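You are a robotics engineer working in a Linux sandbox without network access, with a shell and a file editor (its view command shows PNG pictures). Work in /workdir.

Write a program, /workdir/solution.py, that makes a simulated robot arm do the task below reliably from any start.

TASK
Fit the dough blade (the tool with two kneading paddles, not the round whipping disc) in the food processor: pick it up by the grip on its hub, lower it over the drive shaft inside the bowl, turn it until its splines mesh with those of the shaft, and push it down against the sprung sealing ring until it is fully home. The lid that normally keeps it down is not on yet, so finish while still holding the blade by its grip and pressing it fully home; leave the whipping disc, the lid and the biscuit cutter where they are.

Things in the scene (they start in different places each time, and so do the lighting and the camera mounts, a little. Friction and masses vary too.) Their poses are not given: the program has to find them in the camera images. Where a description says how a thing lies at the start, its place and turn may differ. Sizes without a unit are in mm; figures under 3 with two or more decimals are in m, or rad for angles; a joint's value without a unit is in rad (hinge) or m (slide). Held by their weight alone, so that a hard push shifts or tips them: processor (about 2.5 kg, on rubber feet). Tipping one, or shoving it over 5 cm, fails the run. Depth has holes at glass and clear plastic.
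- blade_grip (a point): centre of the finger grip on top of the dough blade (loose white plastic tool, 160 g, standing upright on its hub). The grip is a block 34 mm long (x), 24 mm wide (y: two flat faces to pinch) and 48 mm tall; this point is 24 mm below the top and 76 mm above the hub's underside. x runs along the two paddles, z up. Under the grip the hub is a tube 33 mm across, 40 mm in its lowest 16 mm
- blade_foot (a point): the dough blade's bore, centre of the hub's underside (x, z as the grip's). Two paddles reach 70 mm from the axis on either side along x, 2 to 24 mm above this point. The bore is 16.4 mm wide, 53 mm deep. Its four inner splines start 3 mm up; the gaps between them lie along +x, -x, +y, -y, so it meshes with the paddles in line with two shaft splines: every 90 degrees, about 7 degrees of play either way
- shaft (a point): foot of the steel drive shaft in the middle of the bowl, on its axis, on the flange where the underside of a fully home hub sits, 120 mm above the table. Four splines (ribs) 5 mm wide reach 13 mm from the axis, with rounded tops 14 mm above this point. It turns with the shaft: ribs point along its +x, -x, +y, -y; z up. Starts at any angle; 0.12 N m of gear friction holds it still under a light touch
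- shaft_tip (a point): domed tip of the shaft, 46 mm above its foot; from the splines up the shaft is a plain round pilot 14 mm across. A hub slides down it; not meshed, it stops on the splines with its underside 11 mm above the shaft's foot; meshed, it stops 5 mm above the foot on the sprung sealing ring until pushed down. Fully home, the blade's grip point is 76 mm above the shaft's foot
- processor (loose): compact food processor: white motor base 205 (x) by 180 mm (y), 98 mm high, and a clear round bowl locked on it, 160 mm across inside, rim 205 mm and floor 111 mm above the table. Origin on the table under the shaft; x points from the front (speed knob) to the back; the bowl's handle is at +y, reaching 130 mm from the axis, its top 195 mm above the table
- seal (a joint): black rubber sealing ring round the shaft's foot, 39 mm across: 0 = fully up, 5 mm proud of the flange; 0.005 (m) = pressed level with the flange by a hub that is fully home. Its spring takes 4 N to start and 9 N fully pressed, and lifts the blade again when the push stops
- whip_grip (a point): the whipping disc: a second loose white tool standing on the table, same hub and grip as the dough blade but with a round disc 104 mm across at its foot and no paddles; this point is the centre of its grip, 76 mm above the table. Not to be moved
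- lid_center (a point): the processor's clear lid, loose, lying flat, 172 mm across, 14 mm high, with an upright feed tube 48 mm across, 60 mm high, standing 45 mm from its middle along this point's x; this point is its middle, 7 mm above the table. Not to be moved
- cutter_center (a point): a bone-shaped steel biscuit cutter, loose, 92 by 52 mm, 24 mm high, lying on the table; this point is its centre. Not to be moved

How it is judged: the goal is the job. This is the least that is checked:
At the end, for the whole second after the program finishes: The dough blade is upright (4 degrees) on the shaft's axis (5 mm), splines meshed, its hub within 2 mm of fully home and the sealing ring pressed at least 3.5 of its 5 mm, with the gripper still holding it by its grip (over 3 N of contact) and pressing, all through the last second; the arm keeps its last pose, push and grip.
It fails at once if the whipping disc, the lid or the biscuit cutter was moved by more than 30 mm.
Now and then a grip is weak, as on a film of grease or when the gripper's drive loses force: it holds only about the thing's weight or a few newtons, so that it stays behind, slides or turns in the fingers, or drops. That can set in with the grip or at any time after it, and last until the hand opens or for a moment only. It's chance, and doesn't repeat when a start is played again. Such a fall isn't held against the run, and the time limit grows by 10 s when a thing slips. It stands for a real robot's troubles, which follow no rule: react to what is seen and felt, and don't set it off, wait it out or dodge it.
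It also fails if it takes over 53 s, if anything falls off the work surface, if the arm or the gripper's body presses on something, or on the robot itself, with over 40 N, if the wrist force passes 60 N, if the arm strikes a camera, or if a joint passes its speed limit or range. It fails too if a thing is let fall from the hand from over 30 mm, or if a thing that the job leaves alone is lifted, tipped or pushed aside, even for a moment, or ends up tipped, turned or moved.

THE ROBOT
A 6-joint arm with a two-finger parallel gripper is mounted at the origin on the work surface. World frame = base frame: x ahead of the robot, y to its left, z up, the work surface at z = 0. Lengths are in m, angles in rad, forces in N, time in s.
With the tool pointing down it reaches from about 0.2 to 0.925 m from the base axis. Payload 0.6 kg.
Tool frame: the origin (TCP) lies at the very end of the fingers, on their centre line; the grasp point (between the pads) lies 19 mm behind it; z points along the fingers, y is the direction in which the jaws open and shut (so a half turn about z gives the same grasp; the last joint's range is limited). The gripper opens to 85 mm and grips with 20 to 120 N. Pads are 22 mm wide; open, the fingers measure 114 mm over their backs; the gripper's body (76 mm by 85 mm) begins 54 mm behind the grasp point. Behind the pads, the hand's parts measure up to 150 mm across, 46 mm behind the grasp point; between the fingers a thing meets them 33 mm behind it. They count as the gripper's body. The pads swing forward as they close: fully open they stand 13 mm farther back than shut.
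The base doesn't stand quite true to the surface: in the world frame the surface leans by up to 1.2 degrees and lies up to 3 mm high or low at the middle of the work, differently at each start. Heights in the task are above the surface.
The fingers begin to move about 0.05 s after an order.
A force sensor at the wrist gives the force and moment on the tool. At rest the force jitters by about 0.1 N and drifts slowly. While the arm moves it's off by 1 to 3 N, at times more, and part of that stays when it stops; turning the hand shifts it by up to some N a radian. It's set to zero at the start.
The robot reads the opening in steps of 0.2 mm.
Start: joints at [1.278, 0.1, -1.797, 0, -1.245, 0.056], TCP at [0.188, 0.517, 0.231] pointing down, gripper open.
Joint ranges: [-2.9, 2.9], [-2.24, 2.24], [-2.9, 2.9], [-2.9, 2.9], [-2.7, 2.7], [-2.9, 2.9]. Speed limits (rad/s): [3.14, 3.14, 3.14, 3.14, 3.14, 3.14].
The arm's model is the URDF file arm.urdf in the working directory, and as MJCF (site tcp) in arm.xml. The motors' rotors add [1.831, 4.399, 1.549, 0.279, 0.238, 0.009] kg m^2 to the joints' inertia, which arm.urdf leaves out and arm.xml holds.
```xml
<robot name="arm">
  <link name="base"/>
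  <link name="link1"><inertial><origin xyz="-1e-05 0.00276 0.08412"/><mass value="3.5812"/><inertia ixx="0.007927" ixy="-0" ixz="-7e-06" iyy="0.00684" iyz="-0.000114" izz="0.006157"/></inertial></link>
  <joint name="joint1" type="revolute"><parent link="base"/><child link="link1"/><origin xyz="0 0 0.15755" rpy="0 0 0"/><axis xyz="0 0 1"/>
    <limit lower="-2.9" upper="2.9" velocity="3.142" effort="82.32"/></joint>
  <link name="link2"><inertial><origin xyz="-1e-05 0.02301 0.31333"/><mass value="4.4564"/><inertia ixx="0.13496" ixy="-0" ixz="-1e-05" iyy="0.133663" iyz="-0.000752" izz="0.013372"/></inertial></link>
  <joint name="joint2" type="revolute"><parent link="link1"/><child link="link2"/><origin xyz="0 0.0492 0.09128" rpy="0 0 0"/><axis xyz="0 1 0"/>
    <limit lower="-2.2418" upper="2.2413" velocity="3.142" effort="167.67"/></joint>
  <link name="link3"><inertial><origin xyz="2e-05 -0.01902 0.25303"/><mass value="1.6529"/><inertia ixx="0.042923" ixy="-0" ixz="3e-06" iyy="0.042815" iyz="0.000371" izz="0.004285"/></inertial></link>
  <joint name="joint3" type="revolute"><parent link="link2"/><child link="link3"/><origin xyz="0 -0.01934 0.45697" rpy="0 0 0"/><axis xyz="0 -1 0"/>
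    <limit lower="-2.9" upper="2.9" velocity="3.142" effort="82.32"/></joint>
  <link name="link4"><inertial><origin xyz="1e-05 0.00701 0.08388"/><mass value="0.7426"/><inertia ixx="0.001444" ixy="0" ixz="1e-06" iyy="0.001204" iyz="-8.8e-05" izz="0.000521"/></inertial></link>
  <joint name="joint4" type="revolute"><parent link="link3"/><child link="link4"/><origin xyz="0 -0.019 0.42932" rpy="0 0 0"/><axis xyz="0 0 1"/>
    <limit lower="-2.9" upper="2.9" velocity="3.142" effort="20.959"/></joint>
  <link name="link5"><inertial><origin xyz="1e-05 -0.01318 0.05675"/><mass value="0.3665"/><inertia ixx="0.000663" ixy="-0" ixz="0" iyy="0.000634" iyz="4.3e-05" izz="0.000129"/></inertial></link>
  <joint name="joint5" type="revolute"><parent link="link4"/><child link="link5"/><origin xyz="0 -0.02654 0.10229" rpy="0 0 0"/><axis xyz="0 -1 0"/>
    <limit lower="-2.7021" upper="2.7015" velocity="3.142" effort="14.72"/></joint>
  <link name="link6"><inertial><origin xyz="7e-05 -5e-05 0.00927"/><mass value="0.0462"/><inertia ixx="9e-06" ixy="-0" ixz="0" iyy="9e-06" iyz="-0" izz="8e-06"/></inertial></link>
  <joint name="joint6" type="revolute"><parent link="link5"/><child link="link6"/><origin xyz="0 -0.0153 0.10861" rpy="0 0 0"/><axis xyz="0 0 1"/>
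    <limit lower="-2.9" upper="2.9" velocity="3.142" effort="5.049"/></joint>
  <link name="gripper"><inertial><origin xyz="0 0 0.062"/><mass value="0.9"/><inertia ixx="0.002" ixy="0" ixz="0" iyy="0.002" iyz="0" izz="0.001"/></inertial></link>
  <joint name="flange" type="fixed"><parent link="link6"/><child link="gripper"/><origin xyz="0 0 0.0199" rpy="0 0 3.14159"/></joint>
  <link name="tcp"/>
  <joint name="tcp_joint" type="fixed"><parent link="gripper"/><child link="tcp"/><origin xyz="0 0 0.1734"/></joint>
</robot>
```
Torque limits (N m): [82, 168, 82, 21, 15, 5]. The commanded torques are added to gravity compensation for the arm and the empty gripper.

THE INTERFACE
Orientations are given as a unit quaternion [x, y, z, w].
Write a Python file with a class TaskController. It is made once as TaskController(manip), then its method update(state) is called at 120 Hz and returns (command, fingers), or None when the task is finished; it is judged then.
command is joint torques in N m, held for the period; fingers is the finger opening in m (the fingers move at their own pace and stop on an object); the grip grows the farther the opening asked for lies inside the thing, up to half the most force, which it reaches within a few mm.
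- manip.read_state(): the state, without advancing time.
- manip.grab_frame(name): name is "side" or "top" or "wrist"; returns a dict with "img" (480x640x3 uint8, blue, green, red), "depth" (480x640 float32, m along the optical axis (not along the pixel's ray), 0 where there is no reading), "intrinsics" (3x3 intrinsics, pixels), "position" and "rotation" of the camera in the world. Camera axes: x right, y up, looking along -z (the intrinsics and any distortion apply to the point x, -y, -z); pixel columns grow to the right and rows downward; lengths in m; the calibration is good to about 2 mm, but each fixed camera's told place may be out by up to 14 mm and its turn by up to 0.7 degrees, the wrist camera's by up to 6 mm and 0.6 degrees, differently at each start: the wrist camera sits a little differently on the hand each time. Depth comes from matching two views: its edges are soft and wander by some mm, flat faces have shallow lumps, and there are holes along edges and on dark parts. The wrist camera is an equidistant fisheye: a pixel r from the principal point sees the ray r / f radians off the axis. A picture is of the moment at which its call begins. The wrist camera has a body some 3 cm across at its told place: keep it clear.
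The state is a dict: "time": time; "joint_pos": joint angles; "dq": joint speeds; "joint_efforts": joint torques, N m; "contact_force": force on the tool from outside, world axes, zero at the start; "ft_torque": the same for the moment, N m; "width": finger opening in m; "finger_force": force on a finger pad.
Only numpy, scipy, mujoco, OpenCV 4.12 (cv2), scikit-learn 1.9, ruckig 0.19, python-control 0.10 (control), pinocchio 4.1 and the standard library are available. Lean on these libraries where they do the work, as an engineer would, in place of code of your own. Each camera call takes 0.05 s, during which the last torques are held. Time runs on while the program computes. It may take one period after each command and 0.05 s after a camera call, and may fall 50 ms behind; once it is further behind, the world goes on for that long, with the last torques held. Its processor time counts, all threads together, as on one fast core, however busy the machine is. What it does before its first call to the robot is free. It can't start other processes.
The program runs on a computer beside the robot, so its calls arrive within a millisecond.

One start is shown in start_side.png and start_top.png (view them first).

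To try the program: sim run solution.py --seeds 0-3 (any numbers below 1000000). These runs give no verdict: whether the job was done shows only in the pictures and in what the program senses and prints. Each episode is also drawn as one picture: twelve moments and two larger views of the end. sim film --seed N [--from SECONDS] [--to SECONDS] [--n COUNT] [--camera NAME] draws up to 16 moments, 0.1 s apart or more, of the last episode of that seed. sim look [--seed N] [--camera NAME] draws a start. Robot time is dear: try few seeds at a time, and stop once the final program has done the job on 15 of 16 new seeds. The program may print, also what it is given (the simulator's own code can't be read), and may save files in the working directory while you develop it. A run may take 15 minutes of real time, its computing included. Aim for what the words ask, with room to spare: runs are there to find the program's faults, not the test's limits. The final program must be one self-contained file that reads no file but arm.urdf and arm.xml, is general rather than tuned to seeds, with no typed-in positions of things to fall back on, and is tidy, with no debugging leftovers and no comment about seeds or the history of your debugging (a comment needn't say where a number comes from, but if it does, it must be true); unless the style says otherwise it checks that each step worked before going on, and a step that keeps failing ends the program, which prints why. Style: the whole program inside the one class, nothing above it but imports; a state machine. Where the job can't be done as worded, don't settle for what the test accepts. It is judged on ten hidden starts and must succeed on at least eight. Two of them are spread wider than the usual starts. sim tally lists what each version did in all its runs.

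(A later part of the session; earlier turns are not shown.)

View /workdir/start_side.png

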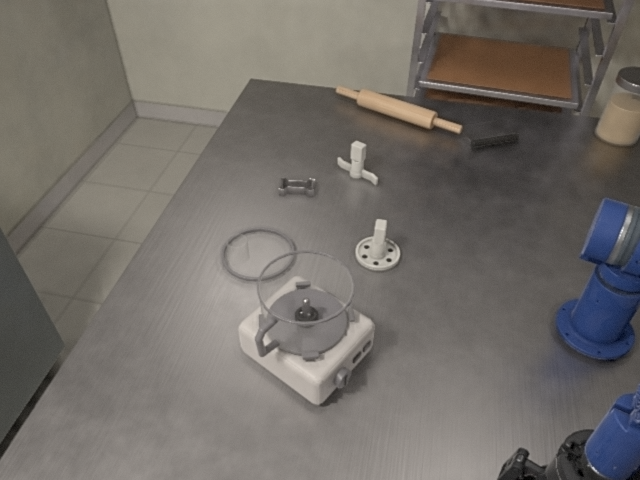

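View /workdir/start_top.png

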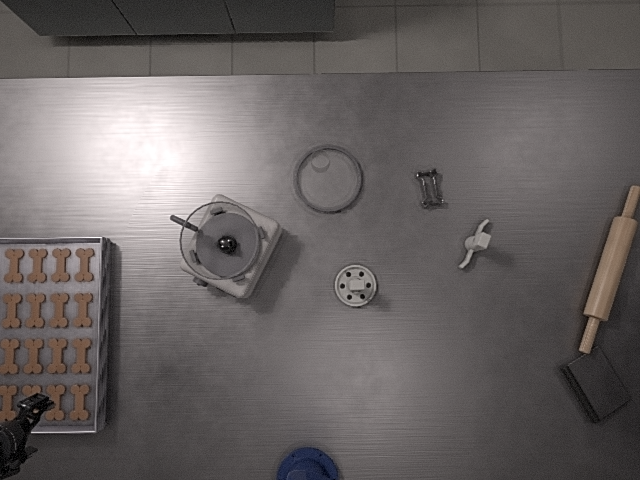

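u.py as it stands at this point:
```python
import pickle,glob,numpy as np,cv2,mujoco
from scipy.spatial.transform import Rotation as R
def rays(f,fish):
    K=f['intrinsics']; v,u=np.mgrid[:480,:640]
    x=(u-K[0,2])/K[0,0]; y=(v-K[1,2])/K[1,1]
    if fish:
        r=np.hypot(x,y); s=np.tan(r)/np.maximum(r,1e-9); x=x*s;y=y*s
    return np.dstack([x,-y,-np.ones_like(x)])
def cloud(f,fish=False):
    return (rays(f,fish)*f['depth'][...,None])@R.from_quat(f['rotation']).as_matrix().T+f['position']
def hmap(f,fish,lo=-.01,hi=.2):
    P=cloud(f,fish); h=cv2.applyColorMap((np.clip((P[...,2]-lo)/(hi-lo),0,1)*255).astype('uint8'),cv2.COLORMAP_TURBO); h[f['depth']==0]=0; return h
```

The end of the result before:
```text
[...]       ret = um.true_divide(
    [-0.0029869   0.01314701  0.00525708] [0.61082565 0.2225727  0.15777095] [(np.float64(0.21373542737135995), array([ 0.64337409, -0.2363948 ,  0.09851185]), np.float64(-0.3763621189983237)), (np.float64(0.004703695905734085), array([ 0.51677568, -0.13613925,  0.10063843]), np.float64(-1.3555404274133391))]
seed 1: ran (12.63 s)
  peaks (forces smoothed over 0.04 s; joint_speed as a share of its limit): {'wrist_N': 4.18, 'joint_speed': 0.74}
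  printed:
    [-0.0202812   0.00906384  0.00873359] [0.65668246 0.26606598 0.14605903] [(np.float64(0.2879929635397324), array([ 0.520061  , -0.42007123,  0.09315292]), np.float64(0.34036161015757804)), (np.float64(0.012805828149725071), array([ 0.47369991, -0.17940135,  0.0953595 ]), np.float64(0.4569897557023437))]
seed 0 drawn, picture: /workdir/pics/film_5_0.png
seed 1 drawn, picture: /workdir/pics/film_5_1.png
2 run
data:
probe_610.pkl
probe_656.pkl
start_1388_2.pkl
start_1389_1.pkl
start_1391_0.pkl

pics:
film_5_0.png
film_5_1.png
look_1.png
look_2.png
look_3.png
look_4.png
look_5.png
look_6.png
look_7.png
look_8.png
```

```bash
cd /workdir; python -c "
from u import *
import matplotlib; matplotlib.use('Agg'); import matplotlib.pyplot as plt
rows=[]
for p in sorted(glob.glob('data/probe*')):
    fr,L=pickle.load(open(p,'rb'))
    rows.append(np.hstack([fr[i]['img'] for i in (2,3,7,8)]))
    rows.append(np.hstack([hmap(fr[i],True) for i in (2,3,7,8)]))
cv2.imwrite('m.png',np.vstack(rows))
f,a=plt.subplots(5,1,figsize=(16,14));t=L[:,0]
a[0].plot(t,(L[:,1:7]-L[:,7:13])*1e3);a[0].legend('123456');a[1].plot(t,L[:,19:25]);a[2].plot(t,L[:,25:31]);a[3].plot(t,L[:,31:34]);a[4].plot(t,L[:,34:37])
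[x.grid() for x in a];plt.tight_layout();plt.savefig('p.png')
"
```

View /workdir/m.png

View /workdir/p.png

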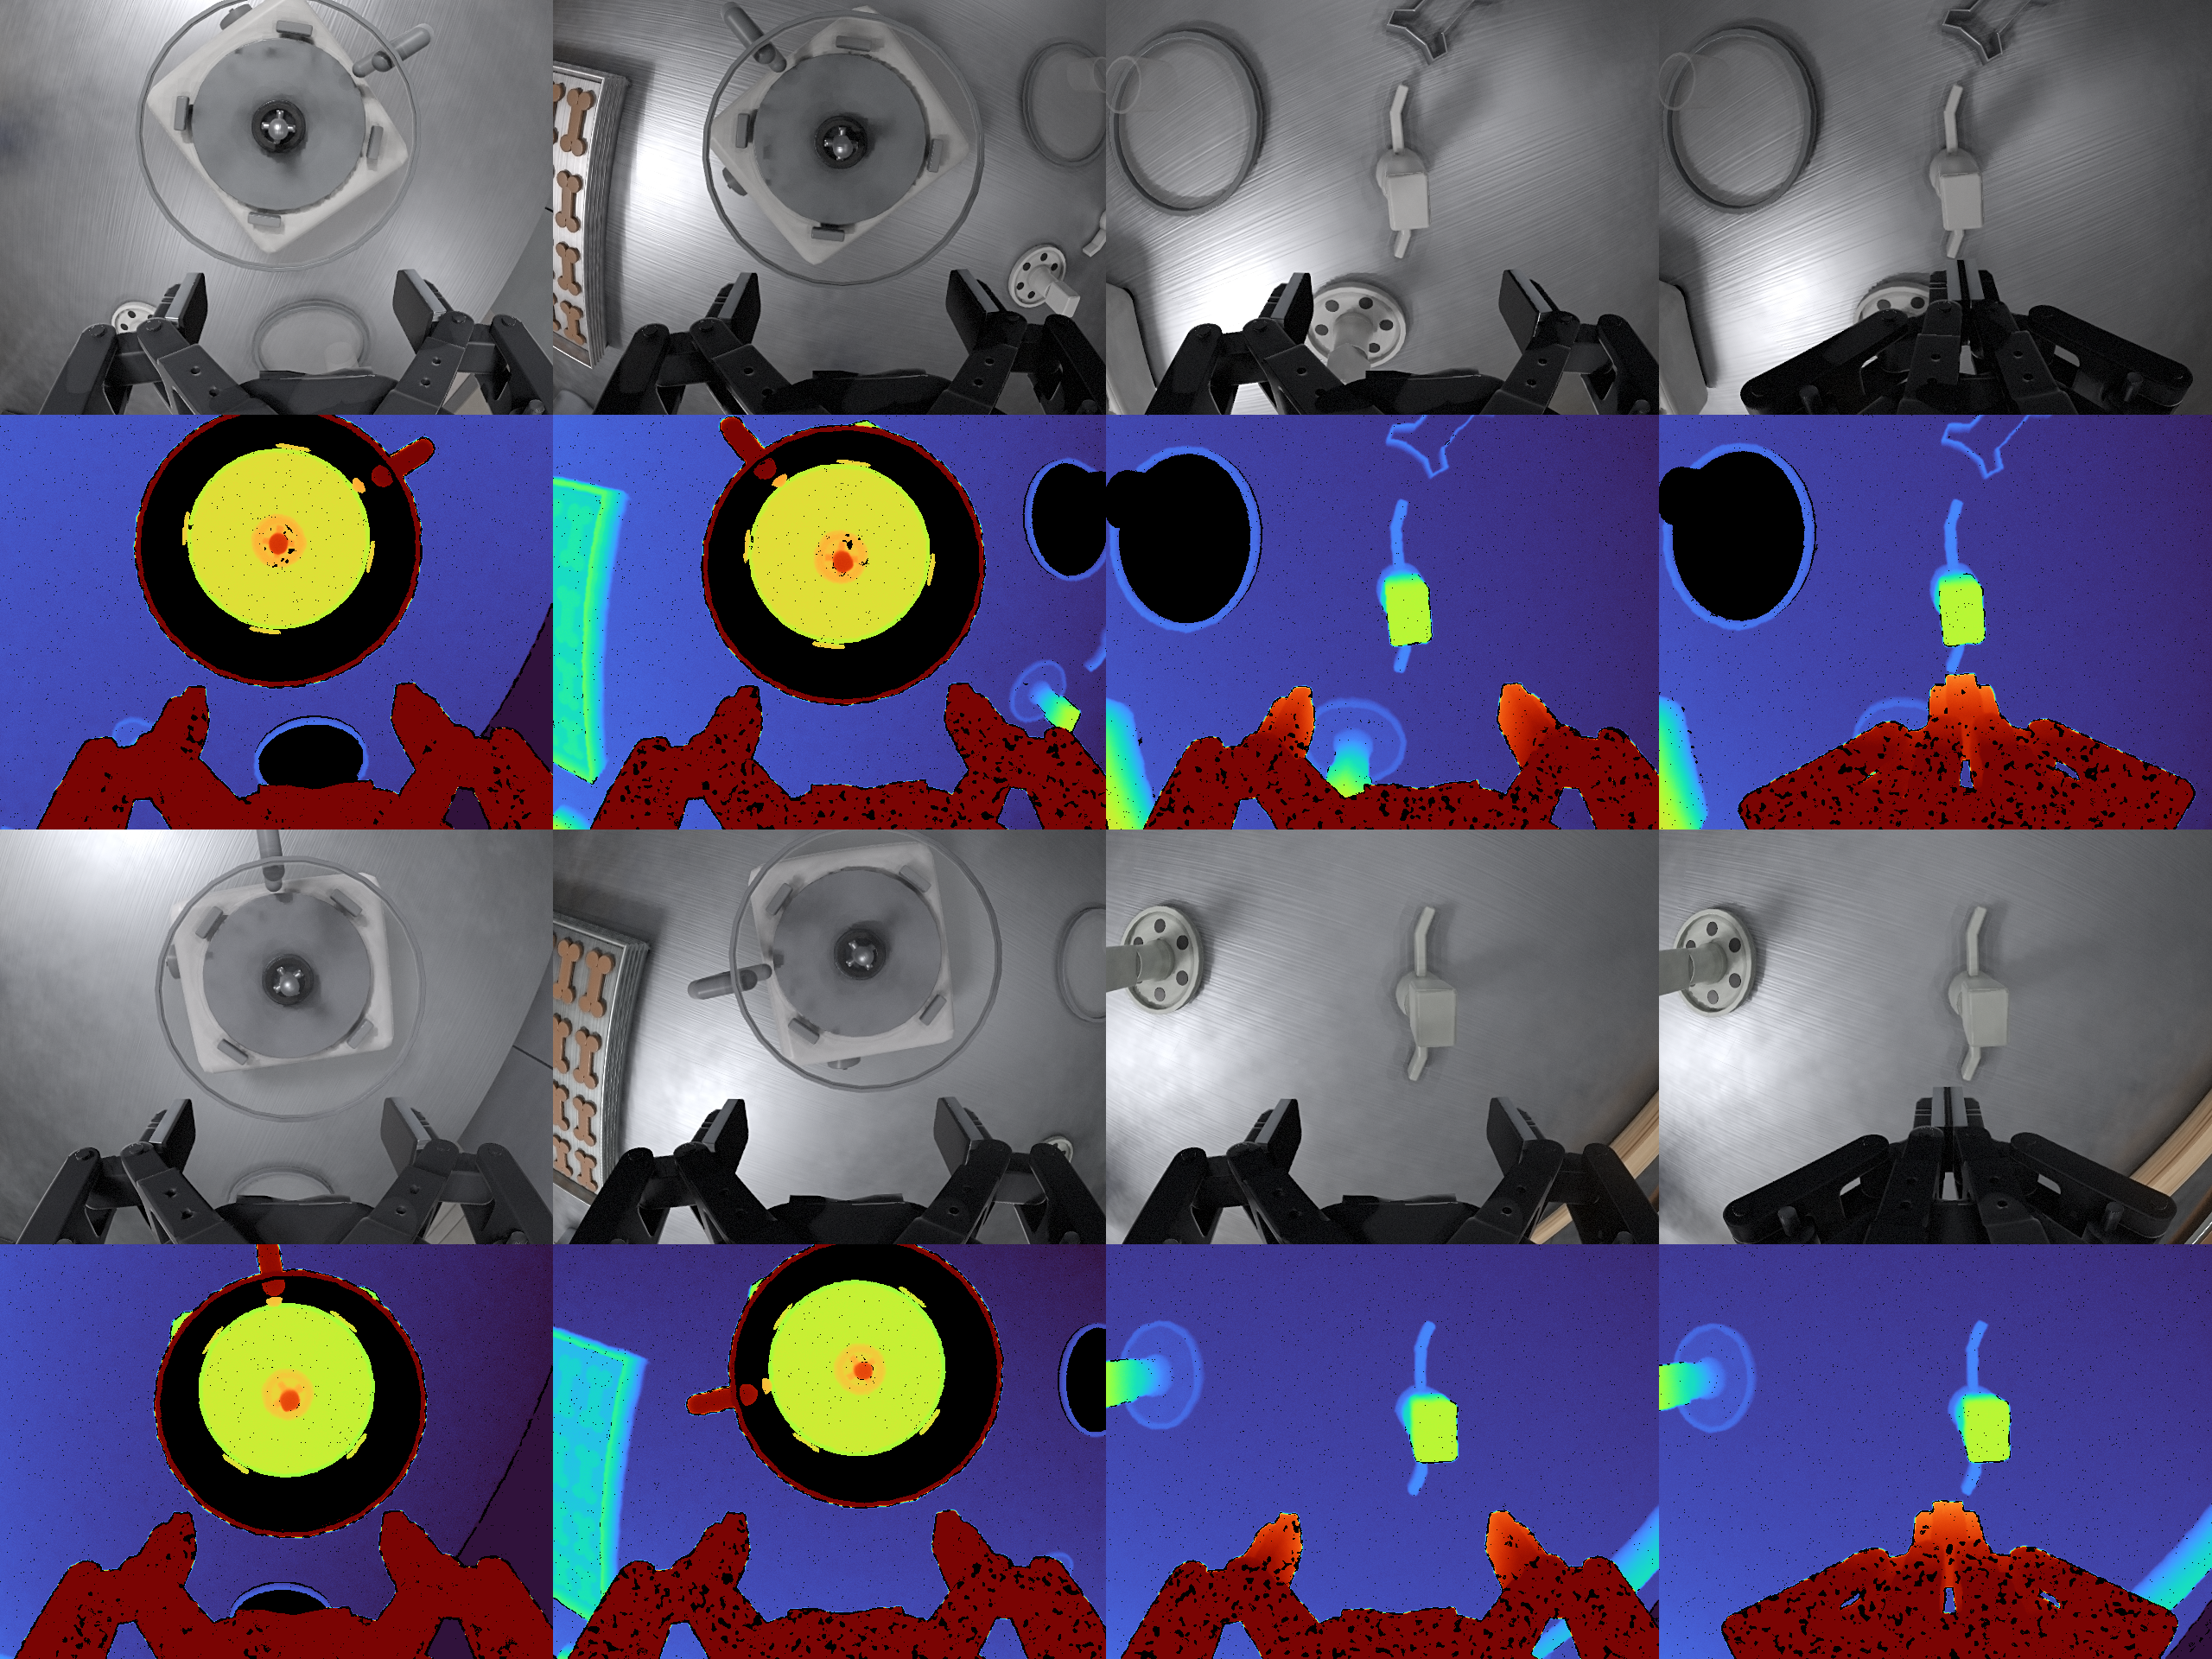

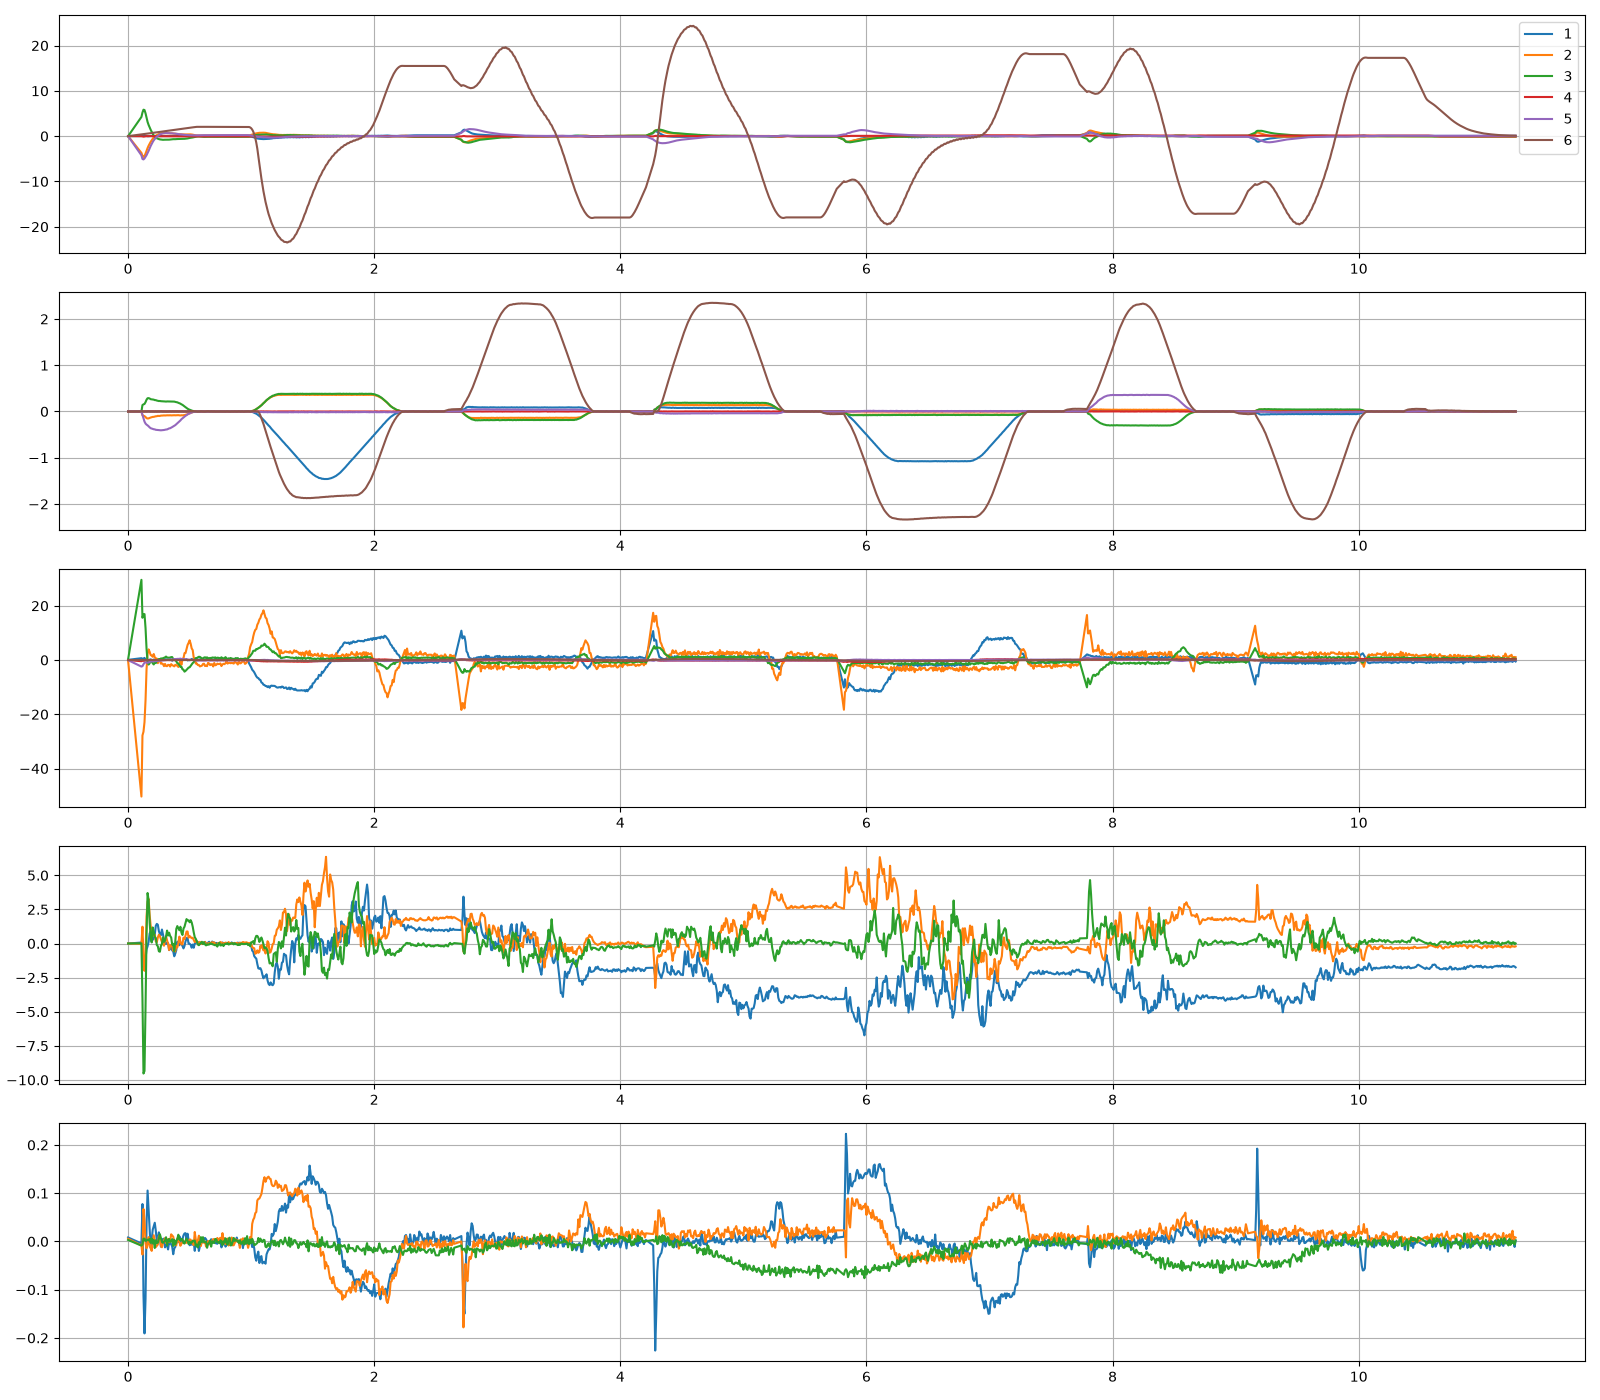

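```bash
cd /workdir; cat >> u.py <<'E'
import matplotlib; matplotlib.use('Agg'); import matplotlib.pyplot as plt
_m=mujoco.MjModel.from_xml_path('arm.xml');_D=mujoco.MjData(_m)
def fk(q):
    _D.qpos[:]=q;mujoco.mj_kinematics(_m,_D);return _D.site_xpos[0].copy(),_D.site_xmat[0].reshape(3,3).copy()
def plane(P,k):
    Q=P[k][::5];A=np.c_[Q[:,:2],np.ones(len(Q))];g=np.ones(len(Q),bool)
    for tol in(.01,.005,.003,.002):
        c=np.linalg.lstsq(A[g],Q[g,2],rcond=None)[0];r=Q[:,2]-A@c;g=abs(r)<tol
    return c,r[g].std()
E
python -c "
from u import *
f,a=plt.subplots(4,5,figsize=(22,17))
for j,p in enumerate(sorted(glob.glob('data/probe*'))):
    fr,L=pickle.load(open(p,'rb'))
    for i,F in enumerate(fr[2:]):
        P=cloud(F,True);ok=F['depth']>0;p0,R0=fk(F['st']['joint_pos'])
        c,s=plane(P,ok&(abs(P[...,2])<.025)&(P[...,0]<.9)&(abs(P[...,1])<.5));h=P[...,2]-P[...,:2]@c[:2]-c[2]
        print(F['tag'],c.round(4),round(s,4),(R0.T@(F['position']-p0)).round(4),end=' ')
        if F['tag']=='shaft':
            k=ok&(h>.153)&(h<.17);c0=np.median(P[k],0);k&=np.linalg.norm(P-c0,axis=2)<.015;c0=P[k].mean(0)
            r=np.linalg.norm(P[...,:2]-c0[:2],axis=2);print(c0.round(4),h[k].max().round(4),np.median(h[ok&(r>.03)&(r<.06)]).round(4),np.median(h[ok&(r>.075)&(r<.09)&(h>.19)]).round(4))
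            k=ok&(r<.025)
            a[2*j,i].scatter(*P[k][:,:2].T,c=h[k],cmap='turbo',s=20,vmin=.11,vmax=.15);a[2*j,i].axis('equal')
            a[2*j+1,i].scatter(*P[k][:,:2].T,c=F['img'][k][:,1],cmap='gray',s=30);a[2*j+1,i].axis('equal')
        elif F['tag'][0]=='b':
            k=ok&(h>.095)&(h<.105)&(np.linalg.norm(P[...,:2]-p0[:2],axis=2)<.06);c0=P[k].mean(0);print(c0.round(4),np.median(h[k]).round(4))
            if i==5:
                k=ok&(np.linalg.norm(P[...,:2]-c0[:2],axis=2)<.08)&(h>.003)&(h<.11);Q=(P[k]-c0)@R0*[1,-1,1]
                a[2*j,3].scatter(Q[:,0],Q[:,1],c=h[k],s=3,cmap='turbo');a[2*j,3].axis('equal');a[2*j,3].grid()
                a[2*j+1,3].scatter(Q[:,0],h[k],s=2);a[2*j+1,3].axis('equal');a[2*j+1,3].grid()
        else:
            print();Q=(P[ok]-p0)@R0;Q=Q[(Q[:,2]<.01)&(Q[:,2]>-.06)&(abs(Q[:,1])<.03)]
            a[2*j,4].scatter(Q[:,0],Q[:,2],s=1);a[2*j+1,4].scatter(Q[:,1],Q[:,2],s=1,c=Q[:,0]);a[2*j,4].grid();a[2*j+1,4].grid()
plt.tight_layout();plt.savefig('p.png',dpi=90)
"
```

View /workdir/p.png

```text
shaft [-0.0087  0.005   0.0108] 0.0008 [ 0.0739 -0.0075 -0.1427] [0.6012 0.2178 0.1702] 0.1678 0.3284 0.3053
shaft [-0.0068  0.0191  0.0064] 0.0008 [ 0.0739 -0.0075 -0.1427] [0.5974 0.2194 0.1698] 0.1676 0.3194 0.3221
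shaft [ 0.0072  0.017  -0.0017] 0.0008 [ 0.0739 -0.0075 -0.1427] [0.5992 0.2234 0.1698] 0.1675 0.3201 0.3196
bladehi [-0.0002  0.021   0.0066] 0.0008 [ 0.0739 -0.0075 -0.1427] [ 0.6354 -0.2364  0.1013] 0.0999
blade [-0.0098  0.0153  0.0117] 0.0007 [ 0.0739 -0.0075 -0.1427] [ 0.6364 -0.2404  0.1016] 0.1
blade [0.0001 0.021  0.0066] 0.0007 [ 0.0739 -0.0075 -0.1427] [ 0.6354 -0.2378  0.1016] 0.1001
shut [-0.      0.021   0.0067] 0.0007 [ 0.0739 -0.0075 -0.1427] 
shaft [-0.0189 -0.0058  0.0133] 0.0008 [ 0.0739 -0.0075 -0.1427] [0.6624 0.2453 0.1623] 0.168 0.3204 0.2063
shaft [-0.0216  0.0008  0.0133] 0.0008 [ 0.0739 -0.0075 -0.1427] [0.6619 0.2539 0.1621] 0.1672 0.2945 0.2974
shaft [-0.015   0.0034  0.0084] 0.0008 [ 0.0739 -0.0075 -0.1427] [0.6704 0.2542 0.1624] 0.1676 0.1084 0.3109
bladehi [-0.0215  0.0009  0.0142] 0.0008 [ 0.0739 -0.0075 -0.1427] [ 0.5264 -0.4374  0.102 ] 0.0997
blade [-0.0166  0.0038  0.0128] 0.0007 [ 0.0739 -0.0075 -0.1427] [ 0.531  -0.4365  0.1022] 0.0999
blade [-0.0214  0.0009  0.014 ] 0.0007 [ 0.0739 -0.0075 -0.1427] [ 0.5265 -0.4373  0.102 ] 0.0998
shut [-0.0215  0.001   0.0141] 0.0007 [ 0.0739 -0.0075 -0.1427]
```

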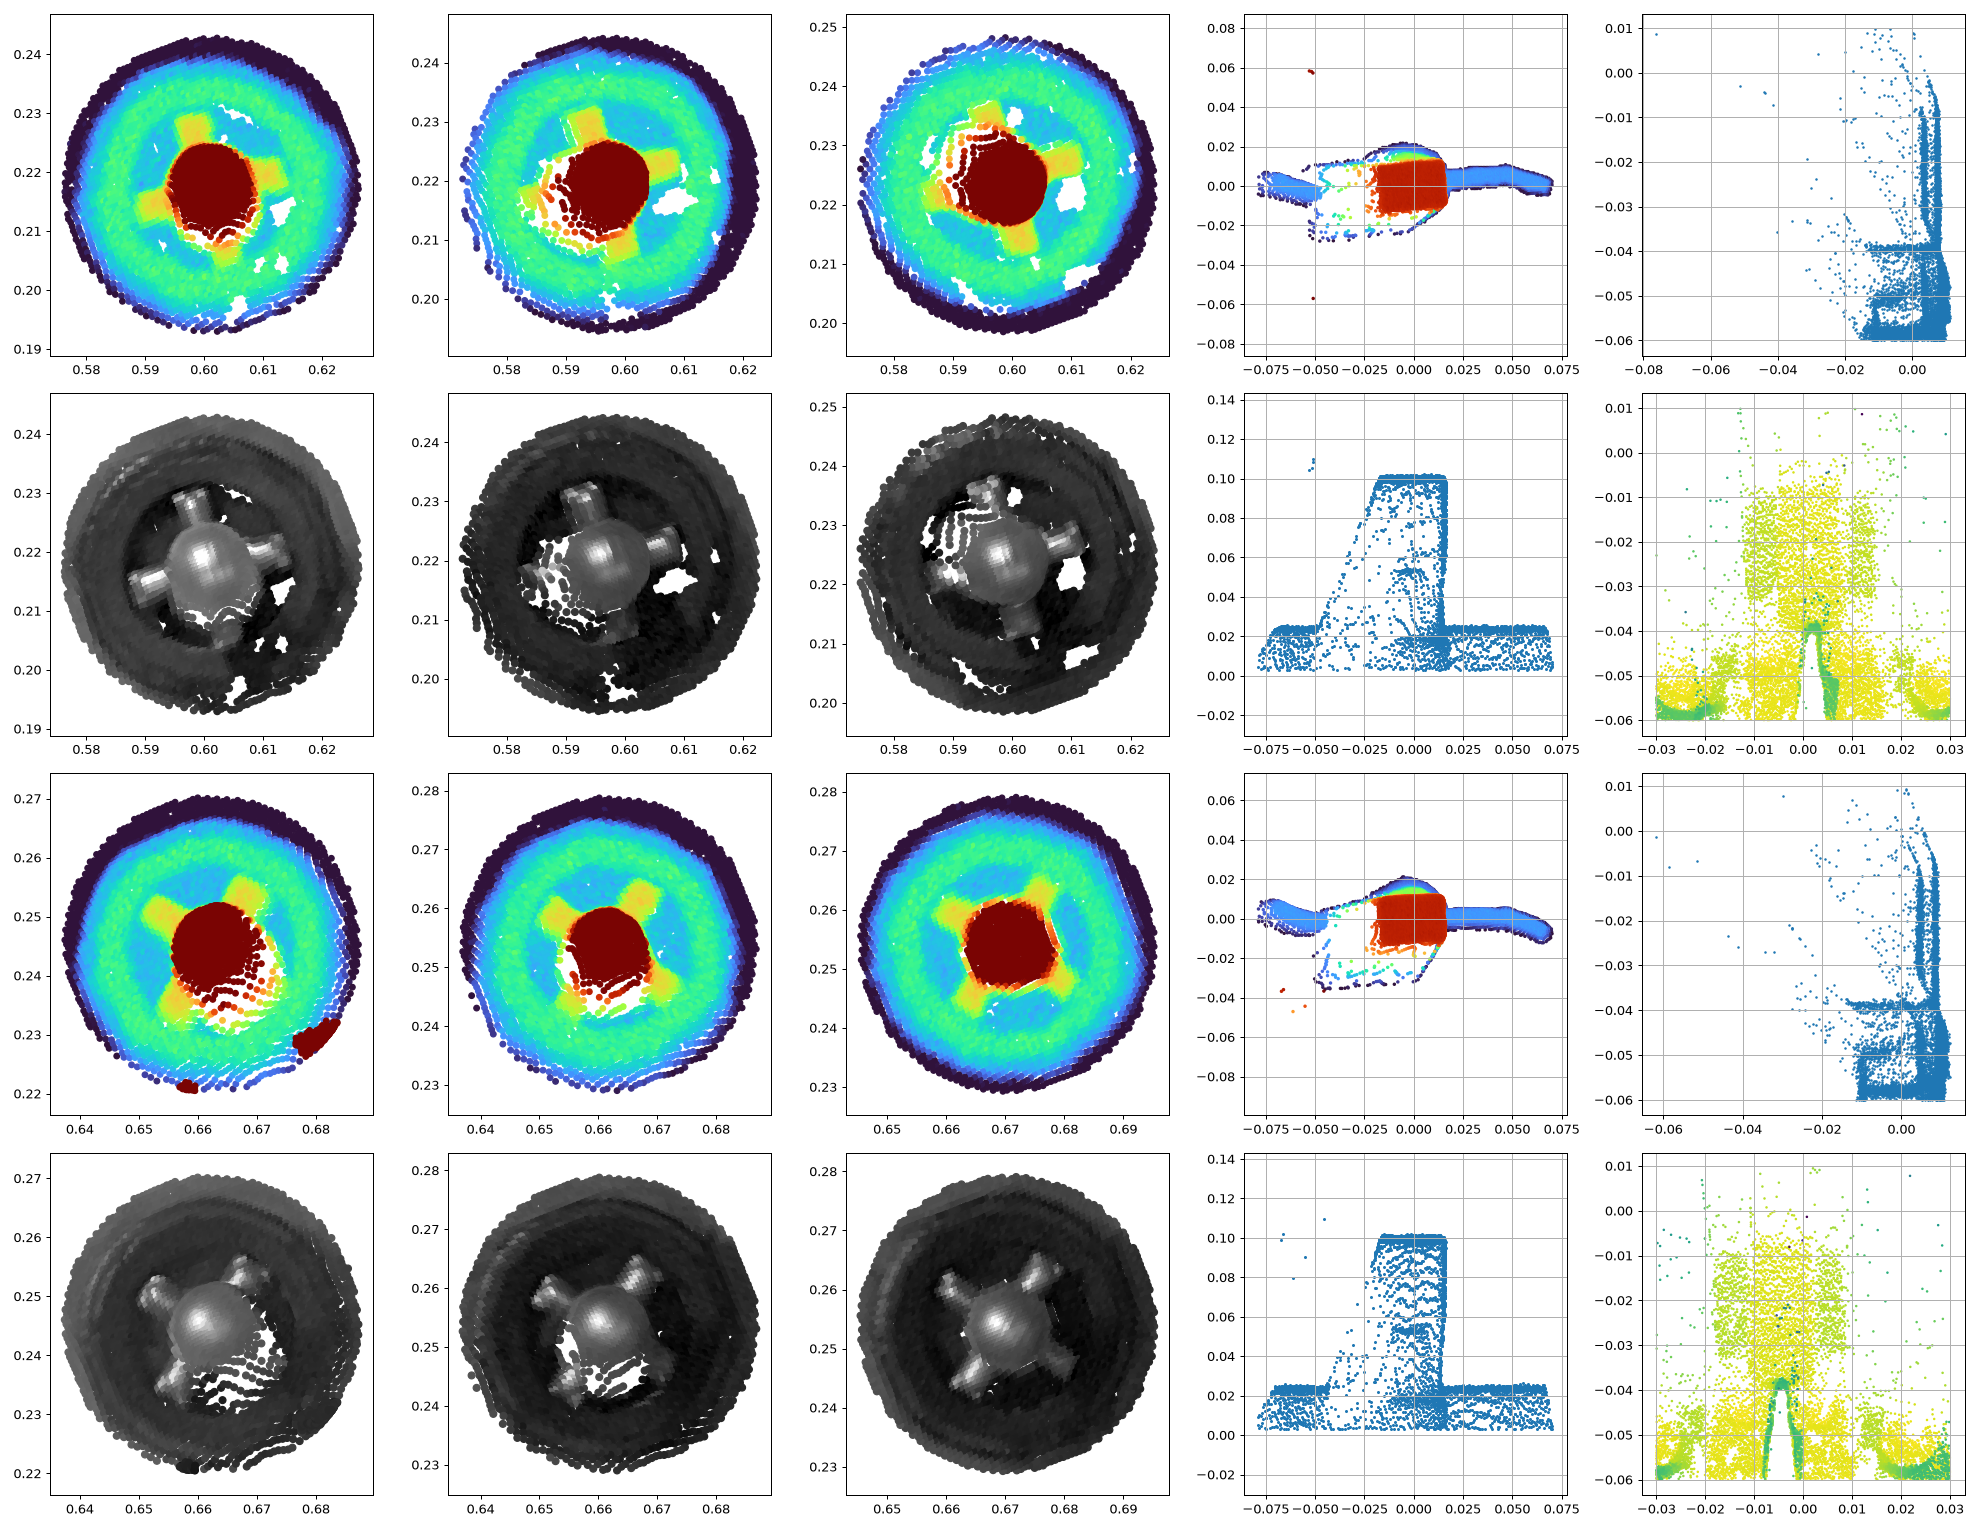

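```bash
cd /workdir; cat > off1.py <<'E'
from u import *
from scipy.optimize import least_squares
def flat(F):
    d=F['depth'];k=np.ones((3,3),'uint8');dd=np.where(d>0,d,np.nan)
    hi=cv2.dilate(d,k);lo=cv2.erode(np.where(d>0,d,9).astype('f4'),k);return (d>0)&(hi-lo<.006)
f,a=plt.subplots(2,2,figsize=(20,10))
for j,p in enumerate(sorted(glob.glob('data/probe*'))):
    fr,L=pickle.load(open(p,'rb'))
    for i,F in enumerate(fr[2:8]):
        P=cloud(F,True);ok=flat(F);p0,R0=fk(F['st']['joint_pos'])
        c,s=plane(P,ok&(abs(P[...,2])<.025)&(P[...,0]<.9)&(abs(P[...,1])<.5));n=np.r_[-c[:2],1];n/=np.linalg.norm(n);h=P[...,2]-P[...,:2]@c[:2]-c[2]
        G=(P-h[...,None]*n)[...,:2]
        if F['tag']=='shaft':
            k=(F['depth']>0)&(h>.156)&(h<.17);c0=np.median(G[k],0);k&=np.linalg.norm(G-c0,axis=2)<.012;c0=G[k].mean(0)
            r=np.linalg.norm(G-c0,axis=2);out=[]
            for k in((r>.07)&(r<.09)&(abs(h-.205)<.003)&ok,(r>.013)&(r<.022)&(abs(h-.125)<.0015)&ok):
                Q=G[k];s=least_squares(lambda x:np.linalg.norm(Q-x[:2],axis=1)-x[2],np.r_[c0,r[k].mean()],loss='soft_l1',f_scale=.002);out+=[((s.x[:2]-c0)*1e3).round(2),round(s.x[2],4),k.sum(),np.median(h[k]).round(4)]
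            k=(r>.0085)&(r<.013)&(h>.130)&(h<.137)&ok;d=G[k]-c0;z=np.exp(4j*np.arctan2(d[:,1],d[:,0])).mean()
            print(c0.round(4),*out,'ang',np.degrees(np.angle(z)/4).round(1),abs(z).round(2),k.sum(),'floor',np.median(h[ok&(r>.03)&(r<.06)&(h<.15)]).round(4))
        else:
            k=ok&(h>.097)&(h<.103)&(np.linalg.norm(G-p0[:2],axis=2)<.06);c0=np.median(G[k],0);k&=np.linalg.norm(G-c0,axis=2)<.025
            rect=cv2.minAreaRect((G[k]*1e3).astype('f4'));print(rect,G[k].mean(0))
            d=G[k]-G[k].mean(0);ang=np.angle(((d[:,0]+1j*d[:,1])**2).sum())/2;print(np.degrees(ang))
            c0=G[k].mean(0)
            k=ok&(np.linalg.norm(G-c0,axis=2)<.08)&((abs(h-.024)<.002)|(abs(h-.1)<.003));d=G[k]-c0;z=(d[:,0]+1j*d[:,1])*np.exp(-1j*ang)
            a[j,0].plot(z.real,z.imag,'.',ms=2);a[j,1].plot(np.r_[z.real,-z.real],np.r_[z.imag,-z.imag],'.',ms=2)
for x in a.flat:x.axis('equal');x.grid()
plt.tight_layout();plt.savefig('p.png',dpi=90)
E
python off1.py
```

View /workdir/p.png

```text
[0.5998 0.2186] [ 0.27 -0.78] 0.083 3472 0.2056 [ 0.4  -0.85] 0.0167 978 0.1252 ang 15.2 0.9 70 floor 0.1086
[0.5963 0.2225] [-0.86 -0.4 ] 0.0829 3493 0.2056 [-0.74 -0.63] 0.017 906 0.1252 ang 17.0 0.93 62 floor 0.1086
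[0.6004 0.2262] [-0.62  0.33] 0.0829 3575 0.2056 [-0.87  0.26] 0.0167 936 0.1252 ang 16.0 0.92 56 floor 0.1086
((635.1902465820312, -234.264892578125), (22.24336814880371, 31.627166748046875), 71.83931732177734) [ 0.63554185 -0.23431028]
-15.419118703446253
((635.2659912109375, -239.02276611328125), (22.55327796936035, 31.973066329956055), 74.42071533203125) [ 0.63550958 -0.23874645]
-16.415075335758036
((634.2127685546875, -235.73976135253906), (22.82144546508789, 33.9033317565918), 72.98680877685547) [ 0.63545075 -0.2357708 ]
-17.294001817242926
[0.6593 0.2444] [ 0.61 -0.8 ] 0.0827 3220 0.2051 [ 0.64 -0.92] 0.017 847 0.125 ang -33.0 0.91 76 floor 0.1084
[0.6584 0.2539] [ 0.16 -0.81] 0.0827 2923 0.2051 [ 0.5  -0.94] 0.0166 899 0.1249 ang -33.9 0.92 56 floor 0.1084
[0.6681 0.2548] [-0.13 -0.4 ] 0.0827 2678 0.2051 [-0.07 -0.56] 0.0167 901 0.1249 ang -32.4 0.94 60 floor 0.1084
((524.2862548828125, -438.37432861328125), (30.608339309692383, 22.70626449584961), 21.130460739135742) [ 0.52437266 -0.43723657]
22.690197067856943
((530.3697509765625, -436.4268798828125), (31.56365966796875, 23.882993698120117), 20.1649112701416) [ 0.52997313 -0.43664402]
33.4139665195912
((523.7511596679688, -438.043701171875), (33.88831329345703, 23.41046905517578), 21.89158058166504) [ 0.52437075 -0.4371571 ]
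23.522692166123427
```

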